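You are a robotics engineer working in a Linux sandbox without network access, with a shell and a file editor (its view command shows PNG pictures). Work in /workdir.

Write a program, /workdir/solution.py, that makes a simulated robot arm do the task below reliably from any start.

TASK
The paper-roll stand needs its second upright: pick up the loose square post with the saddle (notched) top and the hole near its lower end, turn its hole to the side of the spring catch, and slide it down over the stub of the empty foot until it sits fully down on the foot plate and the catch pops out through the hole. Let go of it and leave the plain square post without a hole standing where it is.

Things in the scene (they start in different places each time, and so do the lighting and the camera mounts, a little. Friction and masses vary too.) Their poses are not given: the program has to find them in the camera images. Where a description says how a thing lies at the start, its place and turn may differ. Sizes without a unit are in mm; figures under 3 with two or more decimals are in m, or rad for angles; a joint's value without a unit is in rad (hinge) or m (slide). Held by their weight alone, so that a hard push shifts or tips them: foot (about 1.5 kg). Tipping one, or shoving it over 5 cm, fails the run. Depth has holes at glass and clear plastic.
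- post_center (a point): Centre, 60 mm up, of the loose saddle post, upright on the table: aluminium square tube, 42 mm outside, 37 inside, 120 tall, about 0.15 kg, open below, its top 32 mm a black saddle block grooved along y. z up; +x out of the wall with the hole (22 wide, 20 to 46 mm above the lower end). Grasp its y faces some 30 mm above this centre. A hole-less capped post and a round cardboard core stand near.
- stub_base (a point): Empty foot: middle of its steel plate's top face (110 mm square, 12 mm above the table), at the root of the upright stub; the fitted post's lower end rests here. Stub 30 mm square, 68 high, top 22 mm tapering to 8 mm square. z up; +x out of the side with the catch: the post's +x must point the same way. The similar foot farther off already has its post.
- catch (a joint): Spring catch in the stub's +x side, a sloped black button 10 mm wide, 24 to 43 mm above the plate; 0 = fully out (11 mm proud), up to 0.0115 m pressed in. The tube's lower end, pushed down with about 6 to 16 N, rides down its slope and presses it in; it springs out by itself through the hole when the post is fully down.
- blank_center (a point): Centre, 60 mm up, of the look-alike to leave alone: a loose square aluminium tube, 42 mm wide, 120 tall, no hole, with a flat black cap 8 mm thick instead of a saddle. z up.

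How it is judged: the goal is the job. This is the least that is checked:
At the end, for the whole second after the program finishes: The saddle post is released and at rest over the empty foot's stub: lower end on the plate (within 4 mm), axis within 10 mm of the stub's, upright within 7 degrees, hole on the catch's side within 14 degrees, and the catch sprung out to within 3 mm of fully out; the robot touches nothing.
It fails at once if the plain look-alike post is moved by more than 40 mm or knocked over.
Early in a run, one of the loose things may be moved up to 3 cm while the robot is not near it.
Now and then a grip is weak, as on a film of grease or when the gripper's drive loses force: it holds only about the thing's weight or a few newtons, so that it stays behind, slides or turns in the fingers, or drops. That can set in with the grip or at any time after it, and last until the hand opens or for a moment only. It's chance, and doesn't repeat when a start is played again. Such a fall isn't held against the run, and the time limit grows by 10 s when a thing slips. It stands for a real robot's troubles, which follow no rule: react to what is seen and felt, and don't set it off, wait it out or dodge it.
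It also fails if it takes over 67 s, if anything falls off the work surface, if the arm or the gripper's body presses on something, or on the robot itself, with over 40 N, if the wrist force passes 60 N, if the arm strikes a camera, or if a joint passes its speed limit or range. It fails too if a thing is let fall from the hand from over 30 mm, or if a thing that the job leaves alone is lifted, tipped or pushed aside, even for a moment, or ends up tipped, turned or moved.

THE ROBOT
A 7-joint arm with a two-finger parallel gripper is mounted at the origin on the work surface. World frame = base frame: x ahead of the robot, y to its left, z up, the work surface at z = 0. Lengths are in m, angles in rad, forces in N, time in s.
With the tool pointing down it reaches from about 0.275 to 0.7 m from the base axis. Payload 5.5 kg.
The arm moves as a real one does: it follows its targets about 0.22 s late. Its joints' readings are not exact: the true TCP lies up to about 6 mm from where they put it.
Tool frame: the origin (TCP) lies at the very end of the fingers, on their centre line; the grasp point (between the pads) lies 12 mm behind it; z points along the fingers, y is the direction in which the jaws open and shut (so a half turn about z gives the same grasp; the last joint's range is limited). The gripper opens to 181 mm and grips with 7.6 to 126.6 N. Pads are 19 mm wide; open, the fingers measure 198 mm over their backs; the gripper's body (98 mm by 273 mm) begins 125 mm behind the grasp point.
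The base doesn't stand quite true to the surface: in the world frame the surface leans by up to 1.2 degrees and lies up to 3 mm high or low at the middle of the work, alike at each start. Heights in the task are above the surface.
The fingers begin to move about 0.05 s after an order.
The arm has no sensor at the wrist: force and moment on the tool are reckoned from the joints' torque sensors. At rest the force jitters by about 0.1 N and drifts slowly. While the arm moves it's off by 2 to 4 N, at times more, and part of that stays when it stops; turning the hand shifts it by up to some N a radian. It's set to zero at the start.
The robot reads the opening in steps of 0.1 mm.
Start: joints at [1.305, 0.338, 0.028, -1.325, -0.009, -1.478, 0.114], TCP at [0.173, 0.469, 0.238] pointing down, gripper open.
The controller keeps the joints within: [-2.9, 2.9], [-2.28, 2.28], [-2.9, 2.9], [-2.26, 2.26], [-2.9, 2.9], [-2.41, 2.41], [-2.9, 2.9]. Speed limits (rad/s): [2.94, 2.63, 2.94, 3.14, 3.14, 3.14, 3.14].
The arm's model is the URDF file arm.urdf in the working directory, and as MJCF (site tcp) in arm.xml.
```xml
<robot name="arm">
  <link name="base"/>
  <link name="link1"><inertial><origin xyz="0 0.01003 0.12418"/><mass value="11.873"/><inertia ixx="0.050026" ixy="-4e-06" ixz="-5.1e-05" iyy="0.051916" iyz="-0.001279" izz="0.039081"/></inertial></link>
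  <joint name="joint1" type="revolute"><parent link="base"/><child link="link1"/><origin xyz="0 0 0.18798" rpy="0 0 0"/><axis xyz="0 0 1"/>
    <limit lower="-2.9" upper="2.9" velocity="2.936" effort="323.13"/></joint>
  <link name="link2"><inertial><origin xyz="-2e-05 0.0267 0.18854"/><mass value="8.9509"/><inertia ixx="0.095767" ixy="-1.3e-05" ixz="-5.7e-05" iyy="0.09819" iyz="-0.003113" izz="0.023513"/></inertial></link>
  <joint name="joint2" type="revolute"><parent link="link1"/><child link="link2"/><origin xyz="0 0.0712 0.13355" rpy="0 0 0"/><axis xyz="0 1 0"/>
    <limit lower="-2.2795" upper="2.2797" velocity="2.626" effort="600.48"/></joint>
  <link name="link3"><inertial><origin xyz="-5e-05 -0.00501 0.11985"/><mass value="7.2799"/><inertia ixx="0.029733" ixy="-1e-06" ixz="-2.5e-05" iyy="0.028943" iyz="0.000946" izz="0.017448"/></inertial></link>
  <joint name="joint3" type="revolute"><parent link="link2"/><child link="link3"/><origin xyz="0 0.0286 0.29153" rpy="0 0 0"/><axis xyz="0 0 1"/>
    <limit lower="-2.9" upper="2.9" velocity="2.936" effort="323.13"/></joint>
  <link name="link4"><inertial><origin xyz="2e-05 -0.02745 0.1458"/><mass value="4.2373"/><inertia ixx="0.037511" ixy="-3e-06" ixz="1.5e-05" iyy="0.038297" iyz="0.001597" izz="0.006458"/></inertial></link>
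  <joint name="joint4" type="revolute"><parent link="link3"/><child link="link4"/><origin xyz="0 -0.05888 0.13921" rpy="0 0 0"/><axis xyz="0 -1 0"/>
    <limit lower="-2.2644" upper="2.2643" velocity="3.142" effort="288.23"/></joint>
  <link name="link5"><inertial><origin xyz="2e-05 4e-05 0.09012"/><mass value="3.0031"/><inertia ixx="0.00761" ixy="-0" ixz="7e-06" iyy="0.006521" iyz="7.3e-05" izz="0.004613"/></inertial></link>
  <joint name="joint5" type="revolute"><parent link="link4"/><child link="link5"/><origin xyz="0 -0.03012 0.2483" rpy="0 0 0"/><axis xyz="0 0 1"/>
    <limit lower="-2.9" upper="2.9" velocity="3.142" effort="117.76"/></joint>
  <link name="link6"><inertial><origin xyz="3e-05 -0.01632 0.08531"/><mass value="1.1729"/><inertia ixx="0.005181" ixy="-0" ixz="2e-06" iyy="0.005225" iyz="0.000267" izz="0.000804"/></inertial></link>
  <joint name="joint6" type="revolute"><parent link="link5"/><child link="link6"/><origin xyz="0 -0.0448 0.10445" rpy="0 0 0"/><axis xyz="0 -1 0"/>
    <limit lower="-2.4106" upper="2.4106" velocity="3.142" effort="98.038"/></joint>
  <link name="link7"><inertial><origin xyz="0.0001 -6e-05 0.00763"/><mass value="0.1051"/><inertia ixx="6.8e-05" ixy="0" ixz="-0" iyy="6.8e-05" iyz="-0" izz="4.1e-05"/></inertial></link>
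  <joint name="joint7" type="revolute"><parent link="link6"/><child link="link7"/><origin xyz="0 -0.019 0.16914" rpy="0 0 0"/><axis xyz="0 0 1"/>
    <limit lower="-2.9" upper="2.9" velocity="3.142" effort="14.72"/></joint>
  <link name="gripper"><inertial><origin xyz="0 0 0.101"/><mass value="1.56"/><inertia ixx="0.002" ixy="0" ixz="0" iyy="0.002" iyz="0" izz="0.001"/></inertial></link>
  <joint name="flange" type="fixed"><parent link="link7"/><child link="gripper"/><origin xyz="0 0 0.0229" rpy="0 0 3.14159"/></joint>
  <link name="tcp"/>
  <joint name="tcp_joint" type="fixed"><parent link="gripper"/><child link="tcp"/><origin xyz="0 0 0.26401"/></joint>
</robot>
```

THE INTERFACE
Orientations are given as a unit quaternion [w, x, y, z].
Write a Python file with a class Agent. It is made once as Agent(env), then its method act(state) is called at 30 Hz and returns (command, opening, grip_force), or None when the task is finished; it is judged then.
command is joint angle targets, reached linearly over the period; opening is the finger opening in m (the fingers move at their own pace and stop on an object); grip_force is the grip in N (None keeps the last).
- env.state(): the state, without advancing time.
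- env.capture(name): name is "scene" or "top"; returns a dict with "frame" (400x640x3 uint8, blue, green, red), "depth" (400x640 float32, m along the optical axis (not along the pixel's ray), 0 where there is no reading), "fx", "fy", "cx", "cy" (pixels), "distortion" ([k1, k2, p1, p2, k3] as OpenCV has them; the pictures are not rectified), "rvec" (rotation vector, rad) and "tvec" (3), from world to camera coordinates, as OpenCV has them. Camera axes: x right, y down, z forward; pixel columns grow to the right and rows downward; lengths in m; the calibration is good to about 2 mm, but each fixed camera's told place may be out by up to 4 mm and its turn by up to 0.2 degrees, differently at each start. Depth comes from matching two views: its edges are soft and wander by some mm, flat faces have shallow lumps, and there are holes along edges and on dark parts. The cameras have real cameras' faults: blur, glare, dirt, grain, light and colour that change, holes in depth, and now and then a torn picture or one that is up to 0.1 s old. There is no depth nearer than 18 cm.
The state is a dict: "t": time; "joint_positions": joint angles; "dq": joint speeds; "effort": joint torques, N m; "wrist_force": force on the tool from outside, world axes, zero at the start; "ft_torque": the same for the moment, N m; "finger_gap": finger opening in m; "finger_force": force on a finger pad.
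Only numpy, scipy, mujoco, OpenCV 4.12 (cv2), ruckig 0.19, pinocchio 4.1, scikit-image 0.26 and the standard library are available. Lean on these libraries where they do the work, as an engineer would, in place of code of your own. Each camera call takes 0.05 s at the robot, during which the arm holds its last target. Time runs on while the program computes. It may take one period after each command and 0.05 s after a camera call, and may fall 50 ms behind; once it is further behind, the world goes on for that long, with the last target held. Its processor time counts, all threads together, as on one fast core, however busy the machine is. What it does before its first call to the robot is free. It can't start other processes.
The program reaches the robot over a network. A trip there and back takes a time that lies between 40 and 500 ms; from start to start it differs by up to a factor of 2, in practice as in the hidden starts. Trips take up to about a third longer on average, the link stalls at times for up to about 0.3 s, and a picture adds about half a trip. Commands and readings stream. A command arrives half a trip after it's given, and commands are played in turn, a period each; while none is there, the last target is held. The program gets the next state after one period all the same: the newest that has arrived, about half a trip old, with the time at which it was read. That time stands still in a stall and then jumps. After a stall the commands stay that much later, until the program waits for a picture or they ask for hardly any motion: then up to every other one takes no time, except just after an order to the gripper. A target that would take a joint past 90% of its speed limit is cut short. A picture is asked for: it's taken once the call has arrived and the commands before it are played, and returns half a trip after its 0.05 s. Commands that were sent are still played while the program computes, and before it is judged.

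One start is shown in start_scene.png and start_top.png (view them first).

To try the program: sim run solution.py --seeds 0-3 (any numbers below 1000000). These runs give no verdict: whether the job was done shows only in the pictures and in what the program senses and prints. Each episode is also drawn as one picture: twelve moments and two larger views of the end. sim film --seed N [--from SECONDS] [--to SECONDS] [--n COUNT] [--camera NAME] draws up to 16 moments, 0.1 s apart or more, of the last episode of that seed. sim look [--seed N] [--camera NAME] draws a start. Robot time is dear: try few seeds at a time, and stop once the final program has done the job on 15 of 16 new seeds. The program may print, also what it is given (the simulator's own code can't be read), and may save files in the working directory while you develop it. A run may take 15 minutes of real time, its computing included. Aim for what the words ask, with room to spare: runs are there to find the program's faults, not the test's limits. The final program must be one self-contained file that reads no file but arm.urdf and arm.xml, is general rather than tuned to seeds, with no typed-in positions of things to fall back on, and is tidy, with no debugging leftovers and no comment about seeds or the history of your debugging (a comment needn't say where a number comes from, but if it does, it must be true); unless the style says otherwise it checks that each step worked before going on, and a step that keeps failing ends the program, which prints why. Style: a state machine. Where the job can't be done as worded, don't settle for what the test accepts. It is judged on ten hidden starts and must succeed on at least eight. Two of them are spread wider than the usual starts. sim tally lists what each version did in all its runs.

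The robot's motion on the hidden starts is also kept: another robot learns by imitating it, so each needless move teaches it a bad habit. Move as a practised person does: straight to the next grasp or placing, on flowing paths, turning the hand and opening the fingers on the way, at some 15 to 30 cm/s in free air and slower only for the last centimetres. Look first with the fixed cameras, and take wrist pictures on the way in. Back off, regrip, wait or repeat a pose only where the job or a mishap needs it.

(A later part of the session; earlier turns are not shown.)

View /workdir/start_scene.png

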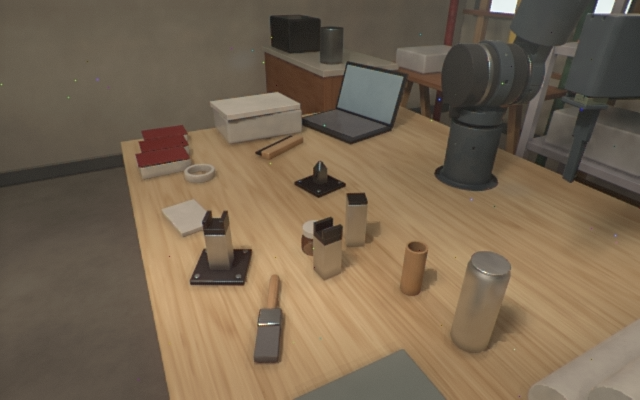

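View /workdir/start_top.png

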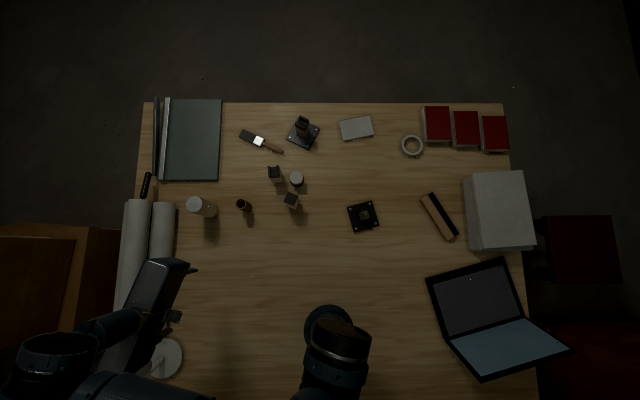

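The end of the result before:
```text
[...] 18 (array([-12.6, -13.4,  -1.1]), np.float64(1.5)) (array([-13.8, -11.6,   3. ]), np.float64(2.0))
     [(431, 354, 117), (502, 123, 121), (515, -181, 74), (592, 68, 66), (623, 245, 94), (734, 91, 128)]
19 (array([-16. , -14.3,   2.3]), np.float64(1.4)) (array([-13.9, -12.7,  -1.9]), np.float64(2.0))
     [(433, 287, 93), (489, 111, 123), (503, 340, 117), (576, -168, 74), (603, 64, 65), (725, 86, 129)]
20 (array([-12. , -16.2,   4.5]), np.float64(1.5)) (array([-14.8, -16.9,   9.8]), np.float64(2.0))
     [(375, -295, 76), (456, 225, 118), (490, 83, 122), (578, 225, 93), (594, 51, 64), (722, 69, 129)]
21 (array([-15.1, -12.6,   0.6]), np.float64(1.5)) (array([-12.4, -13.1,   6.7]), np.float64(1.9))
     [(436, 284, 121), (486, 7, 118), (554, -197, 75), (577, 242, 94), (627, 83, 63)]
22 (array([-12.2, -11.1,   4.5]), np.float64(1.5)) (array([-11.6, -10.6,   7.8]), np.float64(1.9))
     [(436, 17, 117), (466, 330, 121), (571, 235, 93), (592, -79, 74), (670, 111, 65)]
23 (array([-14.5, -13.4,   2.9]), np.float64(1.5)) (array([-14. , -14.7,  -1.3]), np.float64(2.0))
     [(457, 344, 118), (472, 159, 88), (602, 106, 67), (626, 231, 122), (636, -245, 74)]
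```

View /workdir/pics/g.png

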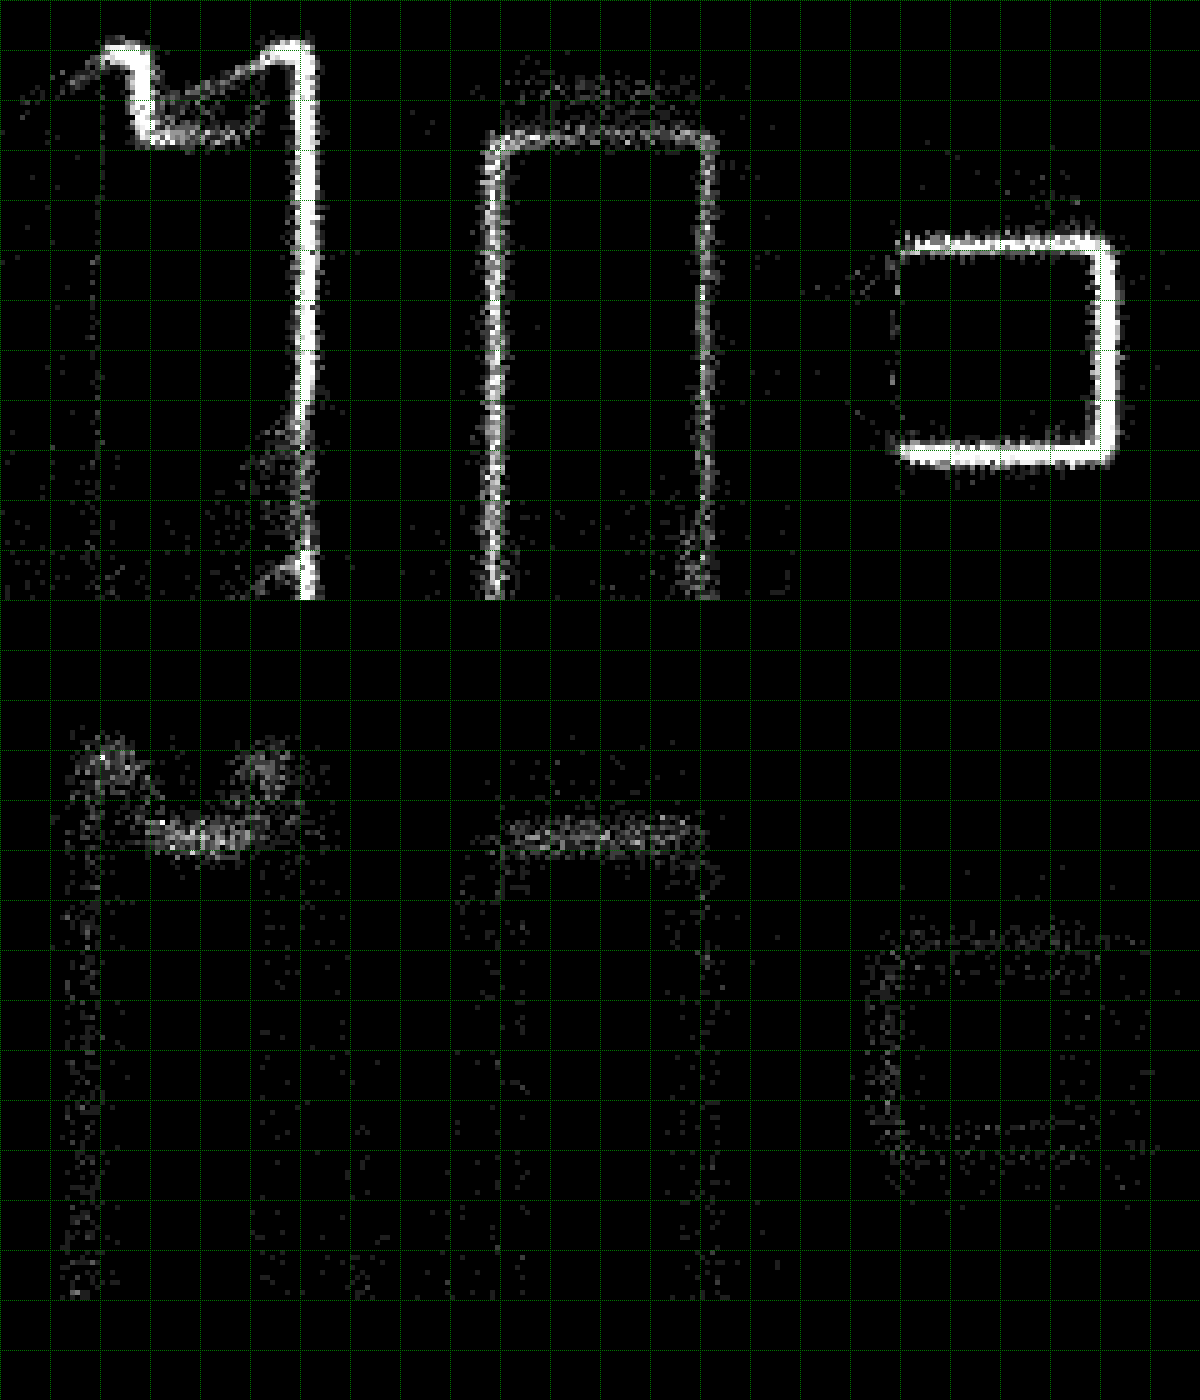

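```bash
cd /workdir; cat > dev/perc.py <<'E'
import cv2
import numpy as np
from scipy import ndimage
from scipy.optimize import least_squares
from scipy.spatial.transform import Rotation

cv2.setNumThreads(1)
HALF = 0.021; POST_H = 0.120; GROOVE_HALF = 0.012; GROOVE_FLOOR = 0.102
PLATE_H = 0.012; PLATE_HALF = 0.055; STUB_HALF = 0.015; STUB_TOP = 0.080; TAPER_START = 0.058

def rot_z(a):
    c, s = np.cos(a), np.sin(a)
    return np.array([[c, -s, 0], [s, c, 0], [0, 0, 1.0]])
def wrap(a, period=2*np.pi):
    return (a + period/2) % period - period/2
def box_distance(p, centre, half):
    q = np.abs(p - centre) - half
    return np.linalg.norm(np.maximum(q, 0), axis=1) + np.minimum(q.max(axis=1), 0)
def capped_distance(p):
    return box_distance(p, (0, 0, POST_H/2), (HALF, HALF, POST_H/2))
def saddle_distance(p):
    return np.maximum(capped_distance(p), np.minimum(GROOVE_HALF - np.abs(p[:, 0]), p[:, 2] - GROOVE_FLOOR))
def foot_distance(p):
    plate = box_distance(p, (0, 0, 0), (PLATE_HALF, PLATE_HALF, PLATE_H))
    stub = box_distance(p, (0, 0, 0), (STUB_HALF, STUB_HALF, STUB_TOP))
    taper = (np.abs(p[:, :2]).max(axis=1) - STUB_HALF + 0.5*(p[:, 2] - TAPER_START))/np.hypot(1, .5)
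    return np.minimum(plate, np.maximum(stub, taper))

class Camera:
    def __init__(self, shot):
        self.K = np.array([[shot['fx'],0,shot['cx']],[0,shot['fy'],shot['cy']],[0,0,1]])
        self.dist = np.asarray(shot['distortion'], float)
        h,w = shot['depth'].shape
        px = np.mgrid[:w,:h].T.reshape(-1,1,2).astype(np.float32)
        xy = cv2.undistortPoints(px, self.K, self.dist).reshape(h,w,2)
        self.rays = np.dstack([xy, np.ones((h,w),np.float32)])
        self.R = cv2.Rodrigues(np.asarray(shot['rvec'],float))[0].T
        self.eye = -self.R @ np.ravel(shot['tvec'])
        p = self.cloud(shot['depth'])[::5]
        A = np.c_[p[:,:2], np.ones(len(p))]
        near = abs(p[:,2])<.02
        for tol in (.008,.005,.004,.004):
            self.plane = np.linalg.lstsq(A[near], p[near,2], rcond=None)[0]
            near = abs(p[:,2]-A@self.plane)<tol
        R,o = surface_frame(self.plane)
        self.R, self.eye = R.T@self.R, R.T@(self.eye-o)
    def cloud(self, depth):
        ok = (depth>0)&(depth<1.8)
        p = (self.rays[ok]*depth[ok,None])@self.R.T+self.eye
        r2 = p[:,0]**2+p[:,1]**2
        return p[(r2>.2**2)&(r2<.85**2)&(p[:,0]>.1)&(p[:,2]>-.03)]
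    def project(self,p):
        c=(p-self.eye)@self.R
        uv=cv2.projectPoints(c,np.zeros(3),np.zeros(3),self.K,self.dist)[0][:,0]
        return uv,c[:,2]
def surface_frame(plane):
    n=np.array([-plane[0],-plane[1],1]); n/=np.linalg.norm(n)
    x=np.cross([0,1,0],n); x/=np.linalg.norm(x)
    return np.c_[x,np.cross(n,x),n], np.array([0,0,plane[2]])
def around(p, xy, radius, low, high):
    p = p[(p[:,2]>low)&(p[:,2]<high)]
    return p[np.hypot(p[:,0]-xy[0],p[:,1]-xy[1])<radius]
def local(p, pose):
    return (p-pose[:3])@rot_z(pose[3])
def blobs(p, cell=.005, least=2):
    ij=np.floor(p[:,:2]/cell).astype(int); ij-=ij.min(0)
    n=np.zeros(ij.max(0)+1,int); np.add.at(n,tuple(ij.T),1)
    lab,k=ndimage.label(n>=least,np.ones((3,3)))
    l=lab[tuple(ij.T)]
    return [p[l==i] for i in range(1,k+1) if (l==i).sum()>=25]
def fit(distance, scene, top, guess, zsig=.01):
    def res(v):
        d=distance(local(np.vstack([scene, top-[v[4],v[5],0]]),v))
        d[len(scene):]*=.6
        return np.r_[d/.0015, v[4:]/.005, (v[2]-guess[2])/zsig]
    r=least_squares(res,np.r_[guess,0,0],loss='cauchy',x_scale=[1,1,1,40,1,1],max_nfev=15,ftol=1e-3)
    return r.x, r.cost/(len(scene)+len(top))
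E
cat > dev/t1.py <<'E'
from common import *
from perc import *
import time
acc=[[],[]]
for i in range(len(fs)):
  d=load(i); t=time.process_time(); cams=[Camera(c) for c in d[:2]]; t1=time.process_time()
  for k in (0,2):
    t2=time.process_time()
    cl=[c.cloud(s['depth']) for c,s in zip(cams,d[k:k+2])]; cl=[p[p[:,2]>.005] for p in cl]
    al=np.vstack(cl); out=[]
    for b in blobs(al[(al[:,2]>.05)&(al[:,2]<.25)]):
        h=np.percentile(b[:,2],97); u=b[b[:,2]>h-.02]; c=(np.percentile(u[:,:2],5,axis=0)+np.percentile(u[:,:2],95,axis=0))/2
        if np.ptp(b[:,:2],axis=0).max()>.1: continue
        if .108<h<.145:
            S,T=[around(p,c,.038,.05,.145) for p in cl]; rs=[]
            for f,ys in((saddle_distance,np.arange(0,np.pi,np.pi/12)),(capped_distance,np.arange(0,np.pi/2,np.pi/12))):
                y=min(ys,key=lambda y:np.minimum(abs(f(local(np.vstack([S,T]),[*c,h-.12,y]))),.006).mean())
                rs.append(fit(f,S,T,[*c,h-.12,y]))
            if rs[0][1]<rs[1][1] and rs[0][0][2]<.006: out.append(('P',np.round(rs[0][0]*[1e3,1e3,1e3,57.3,1e3,1e3],1).tolist(),round(rs[0][1],2),round(rs[1][1],2)))
        elif .06<h<.09:
            S,T=[around(p,c,.085,.006,.09) for p in cl]
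            y=min(np.arange(-np.pi/4,np.pi/4,np.pi/16),key=lambda y:np.minimum(abs(foot_distance(local(T,[*c,0,y]))),.01).mean())
            v,cost=fit(foot_distance,S,T,[*c,0,y],.001)
            if cost<.6:
                Ls=[local(S,v),local(T-[*v[4:],0],v)]
                for j in(0,1):acc[j].append(Ls[j])
                cnt=[[int((box_distance(L@rot_z(a*np.pi/2),(.024,0,.042),(.005,.006,.011))<0).sum()) for a in range(4)] for L in Ls]
                out.append(('F',np.round(v*[1e3,1e3,1e3,57.3,1e3,1e3],1).tolist(),round(cost,2),cnt))
            else: out.append(round(cost,2))
        elif h>.15 and i==0: print(c,h)
    print(i,round(t1-t,2),round(time.process_time()-t2,2),str(out).replace('np.float64',''))
im=[]
for j in(0,1):
    L=np.vstack(acc[j]); row=[]
    for a,b,m in((0,2,abs(L[:,1])<.005),(1,2,abs(L[:,0])<.005),(0,1,(L[:,2]>.03)&(L[:,2]<.055))):
        H=np.histogram2d(L[m,b],L[m,a],bins=(120,120),range=((-.01,.11) if b==2 else(-.06,.06),(-.06,.06)))[0][::-1]
        I=cv2.resize(np.clip(H*30,0,255).astype(np.uint8),None,fx=5,fy=5,interpolation=0); I=cv2.cvtColor(I,8); I[::50,::2]=(0,120,0);I[::2,::50]=(0,120,0); row.append(I)
    im.append(np.hstack(row))
cv2.imwrite('pics/g.png',np.vstack(im))
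E
OMP_NUM_THREADS=1 python dev/t1.py
```

View /workdir/pics/g.png

```text
[0.2588403  0.43494133] 0.2494088772440541
[0.47352015 0.51634974] 0.17122545641700698
0 0.07 0.08 [(1.01), ('F', [633.8, -251.6, -0.0, -10.7, -0.9, -1.2], (0.36), [[4, 2, 0, 0], [3, 0, 0, 2]]), ('P', [661.8, 230.7, -0.3, 92.9, -0.2, -1.9], (0.21), (0.38))]
[0.25895962 0.43438686] 0.24974870622191409
[0.47354368 0.51618072] 0.17103492101523463
0 0.07 0.09 [(1.09), ('F', [634.6, -252.0, -0.1, -9.6, -1.9, -0.8], (0.38), [[2, 2, 0, 0], [1, 0, 0, 0]]), ('P', [661.9, 231.2, -0.2, 93.8, 0.9, -2.6], (0.22), (0.4))]
1 0.06 0.09 [('P', [434.0, 154.5, -0.5, 97.9, 7.8, 1.3], (0.25), (0.43)), ('F', [483.3, -198.3, 0.5, 16.4, 7.9, 2.5], (0.34), [[8, 0, 5, 2], [4, 0, 0, 1]]), (1.16)]
1 0.06 0.1 [('P', [434.4, 154.2, -0.5, 98.8, 7.8, 1.8], (0.26), (0.44)), ('F', [483.2, -198.9, 0.3, 17.3, 7.7, 3.5], (0.38), [[9, 0, 2, 3], [4, 0, 0, 0]]), (1.15)]
2 0.06 0.1 [(1.19), ('F', [614.3, -169.0, -0.8, -14.9, -3.2, 9.7], (0.38), [[3, 1, 0, 0], [1, 0, 0, 0]]), ('P', [653.1, 161.6, 0.4, 126.7, -3.7, 5.9], (0.21), (0.44))]
2 0.06 0.1 [(1.43), ('F', [613.3, -169.5, -0.2, -14.8, -2.0, 10.2], (0.35), [[6, 0, 0, 0], [1, 0, 0, 0]]), ('P', [652.7, 160.9, 0.2, 128.6, -3.5, 7.3], (0.19), (0.42))]
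3 0.06 0.09 [('P', [543.5, 321.1, 0.4, 98.2, 5.9, -0.4], (0.17), (0.37)), ('F', [552.9, -165.5, 0.1, 22.8, 5.4, -1.8], (0.37), [[5, 0, 1, 3], [4, 0, 0, 0]]), (1.17)]
3 0.06 0.1 [('P', [543.3, 320.9, 0.5, 98.0, 6.5, -1.2], (0.18), (0.37)), ('F', [552.6, -165.0, -0.0, 20.1, 5.1, -2.3], (0.38), [[17, 0, 4, 3], [2, 0, 0, 1]]), (1.18)]
4 0.06 0.11 [('P', [435.5, 197.1, -0.9, 29.6, -4.8, -1.1], (0.28), (0.38)), (1.01), ('F', [667.5, -67.5, 0.3, -13.9, -4.2, -3.7], (0.34), [[9, 5, 0, 0], [3, 0, 0, 0]])]
4 0.06 0.1 [('P', [436.2, 197.6, 0.1, 30.1, -5.3, -1.8], (0.25), (0.35)), (0.99), ('F', [667.8, -67.9, 0.0, -12.8, -5.0, -2.5], (0.34), [[8, 3, 0, 0], [2, 0, 0, 0]])]
5 0.06 0.11 [('P', [503.1, 127.8, 0.0, 96.0, -2.6, 0.9], (0.25), (0.4)), ('F', [535.8, -171.3, -0.2, -6.2, -3.7, -0.1], (0.36), [[7, 1, 5, 0], [3, 0, 0, 0]]), (1.48)]
5 0.06 0.11 [('P', [502.3, 127.2, 0.3, 96.0, -2.6, 1.2], (0.25), (0.38)), ('F', [535.3, -171.5, 0.1, -5.1, -3.1, -0.1], (0.35), [[6, 0, 0, 0], [3, 0, 0, 0]]), (1.42)]
6 0.06 0.09 [('P', [410.8, 348.3, -0.7, 87.1, -0.6, -1.1], (0.22), (0.36)), ('F', [498.1, -119.6, -0.2, 22.6, -4.3, -3.6], (0.33), [[12, 0, 3, 0], [1, 0, 0, 0]]), (0.92)]
6 0.06 0.09 [('P', [410.2, 348.4, -0.8, 86.8, 1.3, -2.0], (0.22), (0.38)), ('F', [498.3, -120.0, -0.1, 21.9, -4.1, -3.3], (0.34), [[10, 0, 3, 0], [2, 0, 0, 0]]), (0.92)]
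7 0.06 0.08 [('P', [485.2, 203.7, -1.8, 47.3, -1.6, -4.6], (0.31), (0.4)), ('F', [579.4, -294.2, -0.1, 23.0, 2.8, -5.0], (0.38), [[9, 1, 6, 1], [3, 0, 0, 1]]), (0.89)]
7 0.06 0.08 [('P', [484.1, 204.3, -1.6, 47.1, -1.0, -5.4], (0.36), (0.42)), ('F', [579.2, -293.5, -0.2, 25.0, 3.2, -6.7], (0.37), [[9, 0, 1, 3], [3, 0, 0, 0]]), (0.92)]
8 0.05 0.09 [('P', [518.5, 16.5, -0.2, -26.2, 7.0, 2.5], (0.29), (0.57)), (1.02), ('F', [658.5, -189.9, 0.2, 11.4, 7.8, -1.4], (0.38), [[3, 1, 2, 1], [2, 0, 0, 0]])]
8 0.05 0.09 [('P', [515.8, 17.7, 0.6, -22.3, 9.0, 0.5], (0.3), (0.59)), (1.0), ('F', [658.0, -189.7, 0.4, 9.7, 8.5, -0.1], (0.38), [[2, 4, 1, 0], [2, 0, 0, 0]])]
9 0.06 0.09 [('P', [437.1, 396.8, -0.6, 58.3, -3.8, -0.0], (0.23), (0.28)), ('F', [460.5, -380.1, 0.2, 7.3, -2.8, -1.6], (0.38), [[3, 3, 2, 0], [1, 0, 0, 0]]), (1.01)]
9 0.06 0.09 [('P', [437.3, 396.9, -0.9, 57.3, -4.1, 0.1], (0.24), (0.38)), ('F', [460.2, -380.1, 0.1, 8.5, -2.1, -1.5], (0.39), [[4, 6, 1, 0], [2, 0, 0, 0]]), (1.03)]
10 0.06 0.08 [('F', [489.7, -84.5, -0.2, -11.2, -0.7, -0.5], (0.36), [[6, 1, 1, 0], [3, 0, 0, 0]]), ('P', [573.2, 226.7, 0.9, 136.2, -0.4, 1.0], (0.22), (0.49)), (0.94)]
10 0.06 0.09 [('F', [488.8, -85.7, -0.0, -11.8, -1.2, -0.3], (0.38), [[7, 5, 4, 0], [0, 0, 0, 0]]), ('P', [572.9, 226.8, 0.4, 137.1, 0.2, -0.2], (0.2), (0.48)), (0.9)]
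11 0.06 0.09 [('P', [534.0, 100.6, -0.7, 31.9, 1.5, -1.1], (0.3), (0.41)), ('F', [554.8, -157.2, -0.0, -14.7, 0.4, -0.2], (0.36), [[2, 1, 0, 0], [1, 0, 0, 0]]), (1.65)]
11 0.06 0.09 [('P', [533.8, 100.7, -0.7, 32.9, 2.1, -1.0], (0.3), (0.4)), ('F', [555.2, -155.6, 0.3, -16.1, -0.1, -2.0], (0.37), [[4, 0, 0, 0], [0, 0, 0, 1]]), (1.6)]
12 0.06 0.08 [('P', [445.3, 57.2, -0.8, 79.2, -0.3, 0.3], (0.34), (0.45)), ('F', [596.4, -158.7, -0.1, -0.9, 0.4, 0.8], (0.36), [[7, 2, 0, 0], [3, 0, 0, 0]]), (1.04)]
12 0.06 0.09 [('P', [444.7, 56.9, -0.5, 77.2, 0.9, 0.0], (0.32), (0.44)), ('F', [595.6, -158.2, -0.3, -1.7, 1.0, -0.1], (0.38), [[8, 1, 1, 0], [3, 0, 0, 0]]), (1.03)]
13 0.06 0.09 [('F', [512.1, -233.7, -0.4, 2.0, 5.7, 1.2], (0.39), [[5, 0, 1, 0], [4, 0, 0, 1]]), ('P', [522.5, 128.7, 0.2, 69.8, 6.2, 1.6], (0.34), (0.43)), (1.02)]
13 0.06 0.09 [('P', [522.6, 128.5, 0.2, 73.2, 5.6, 1.0], (0.33), (0.42)), ('F', [512.4, -233.7, -0.2, 0.6, 6.7, 2.1], (0.38), [[5, 3, 2, 0], [3, 0, 0, 0]]), (1.03)]
14 0.06 0.09 [('P', [532.0, 177.7, -0.8, 73.4, -1.1, 2.5], (0.31), (0.4)), ('F', [592.2, -157.6, 0.3, 7.9, -1.8, 1.7], (0.36), [[11, 1, 0, 2], [3, 0, 0, 0]]), (1.0)]
14 0.06 0.09 [('P', [531.1, 178.1, -0.4, 75.9, -0.2, 2.2], (0.29), (0.39)), ('F', [592.5, -157.7, -0.0, 5.4, -1.1, 2.2], (0.34), [[8, 0, 3, 0], [2, 0, 0, 0]]), (0.96)]
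15 0.06 0.09 [('P', [458.3, 293.2, -0.7, 122.6, 0.9, 1.9], (0.2), (0.47)), ('F', [490.9, -257.0, -0.5, -3.3, 2.3, 0.5], (0.38), [[4, 1, 2, 0], [3, 0, 0, 0]]), (1.15)]
15 0.06 0.1 [('P', [458.3, 292.8, -0.4, 122.4, 0.2, 2.6], (0.19), (0.46)), ('F', [489.5, -257.2, 0.1, -3.4, 4.2, 1.0], (0.36), [[4, 0, 0, 0], [2, 0, 0, 1]]), (1.13)]
16 0.06 0.09 [('P', [481.1, 105.3, -0.7, 8.6, -0.3, -6.9], (0.28), (0.41)), ('F', [604.8, -82.8, -0.3, 7.2, -1.6, -5.7], (0.35), [[6, 0, 4, 0], [3, 0, 0, 0]]), (1.07)]
16 0.06 0.1 [('P', [481.5, 104.6, -0.5, 9.5, -1.1, -6.3], (0.28), (0.41)), ('F', [604.2, -82.4, -0.5, 8.1, -2.1, -6.1], (0.35), [[9, 0, 3, 0], [4, 0, 0, 0]]), (1.1)]
17 0.06 0.1 [('P', [471.8, 323.3, -0.2, 13.3, -5.7, 5.0], (0.21), (0.38)), ('F', [512.3, -42.0, -0.5, 4.6, -7.0, 4.0], (0.36), [[10, 0, 4, 0], [3, 0, 0, 0]]), (1.01)]
17 0.06 0.09 [('P', [472.2, 323.3, -0.6, 12.2, -5.8, 3.3], (0.23), (0.38)), ('F', [512.9, -41.9, -0.6, 2.7, -7.2, 4.1], (0.34), [[7, 0, 5, 1], [3, 0, 0, 0]]), (0.98)]
18 0.06 0.1 [('P', [429.8, 359.3, -0.2, 59.2, 1.2, -0.1], (0.24), (0.36)), ('F', [513.8, -182.1, 0.3, 10.4, 3.0, -2.3], (0.35), [[11, 4, 3, 0], [3, 0, 0, 0]]), (1.33)]
18 0.06 0.09 [('P', [430.1, 359.3, -0.1, 59.0, 1.1, 0.8], (0.25), (0.37)), ('F', [514.2, -183.0, 0.3, 10.5, 2.8, -0.7], (0.38), [[11, 4, 3, 0], [3, 0, 0, 0]]), (1.34)]
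19 0.06 0.1 [('P', [500.8, 339.0, 0.7, 170.0, 5.1, 4.8], (0.2), (0.41)), ('F', [571.9, -176.6, -0.1, -2.8, 5.4, 5.8], (0.37), [[2, 5, 1, 0], [4, 0, 0, 0]]), (1.01)]
19 0.06 0.09 [('P', [500.6, 339.3, 0.5, 169.8, 5.7, 5.3], (0.19), (0.41)), ('F', [572.5, -176.0, 0.0, -2.4, 4.3, 4.6], (0.36), [[5, 1, 1, 0], [3, 0, 0, 0]]), (1.05)]
20 0.06 0.08 [('F', [373.6, -297.8, 0.7, 12.1, 2.0, -0.2], (0.45), [[6, 2, 4, 1], [4, 0, 0, 1]]), ('P', [460.1, 229.4, -0.1, 106.4, -0.5, -1.2], (0.19), (0.42)), (1.22)]
20 0.06 0.09 [('F', [376.0, -298.0, 0.2, 13.6, 0.3, 1.0], (0.38), [[3, 2, 2, 0], [2, 0, 0, 0]]), ('P', [459.9, 229.0, -1.0, 106.7, -0.8, 0.5], (0.2), (0.42)), (1.24)]
21 0.06 0.09 [('P', [487.7, 6.8, 0.8, 152.3, 2.2, -0.4], (0.3), (0.61)), ('F', [553.3, -197.3, 0.3, -3.3, 2.7, -1.7], (0.34), [[4, 0, 0, 0], [3, 0, 0, 0]]), (0.99)]
21 0.06 0.09 [('P', [487.1, 7.7, 0.1, 153.1, 2.9, -0.9], (0.34), (0.62)), ('F', [553.1, -196.9, 0.2, -5.8, 4.0, -2.2], (0.37), [[1, 0, 0, 0], [4, 0, 0, 1]]), (0.96)]
22 0.07 0.1 [('P', [434.9, 10.2, -0.5, 37.4, 4.3, 6.0], (0.35), (0.44)), ('F', [589.9, -84.0, 0.6, -12.1, 4.2, 4.1], (0.36), [[7, 5, 0, 0], [3, 0, 0, 0]]), (1.13)]
22 0.07 0.1 [('P', [434.7, 10.0, -1.0, 36.9, 4.1, 5.7], (0.36), (0.45)), ('F', [590.2, -83.8, -0.0, -12.6, 3.3, 2.2], (0.36), [[10, 0, 0, 0], [2, 0, 0, 0]]), (1.11)]
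23 0.06 0.1 [('P', [453.6, 351.3, -0.6, 34.0, 4.0, -3.3], (0.24), (0.3)), (1.01), ('F', [632.5, -239.6, 0.4, 0.8, 5.9, -7.6], (0.37), [[7, 1, 0, 0], [1, 0, 0, 0]])]
23 0.06 0.1 [('P', [453.5, 351.5, -0.9, 33.1, 4.6, -2.0], (0.26), (0.34)), (1.06), ('F', [631.5, -238.3, 0.3, 1.0, 8.1, -8.3], (0.36), [[2, 1, 0, 0], [2, 0, 0, 2]])]
```

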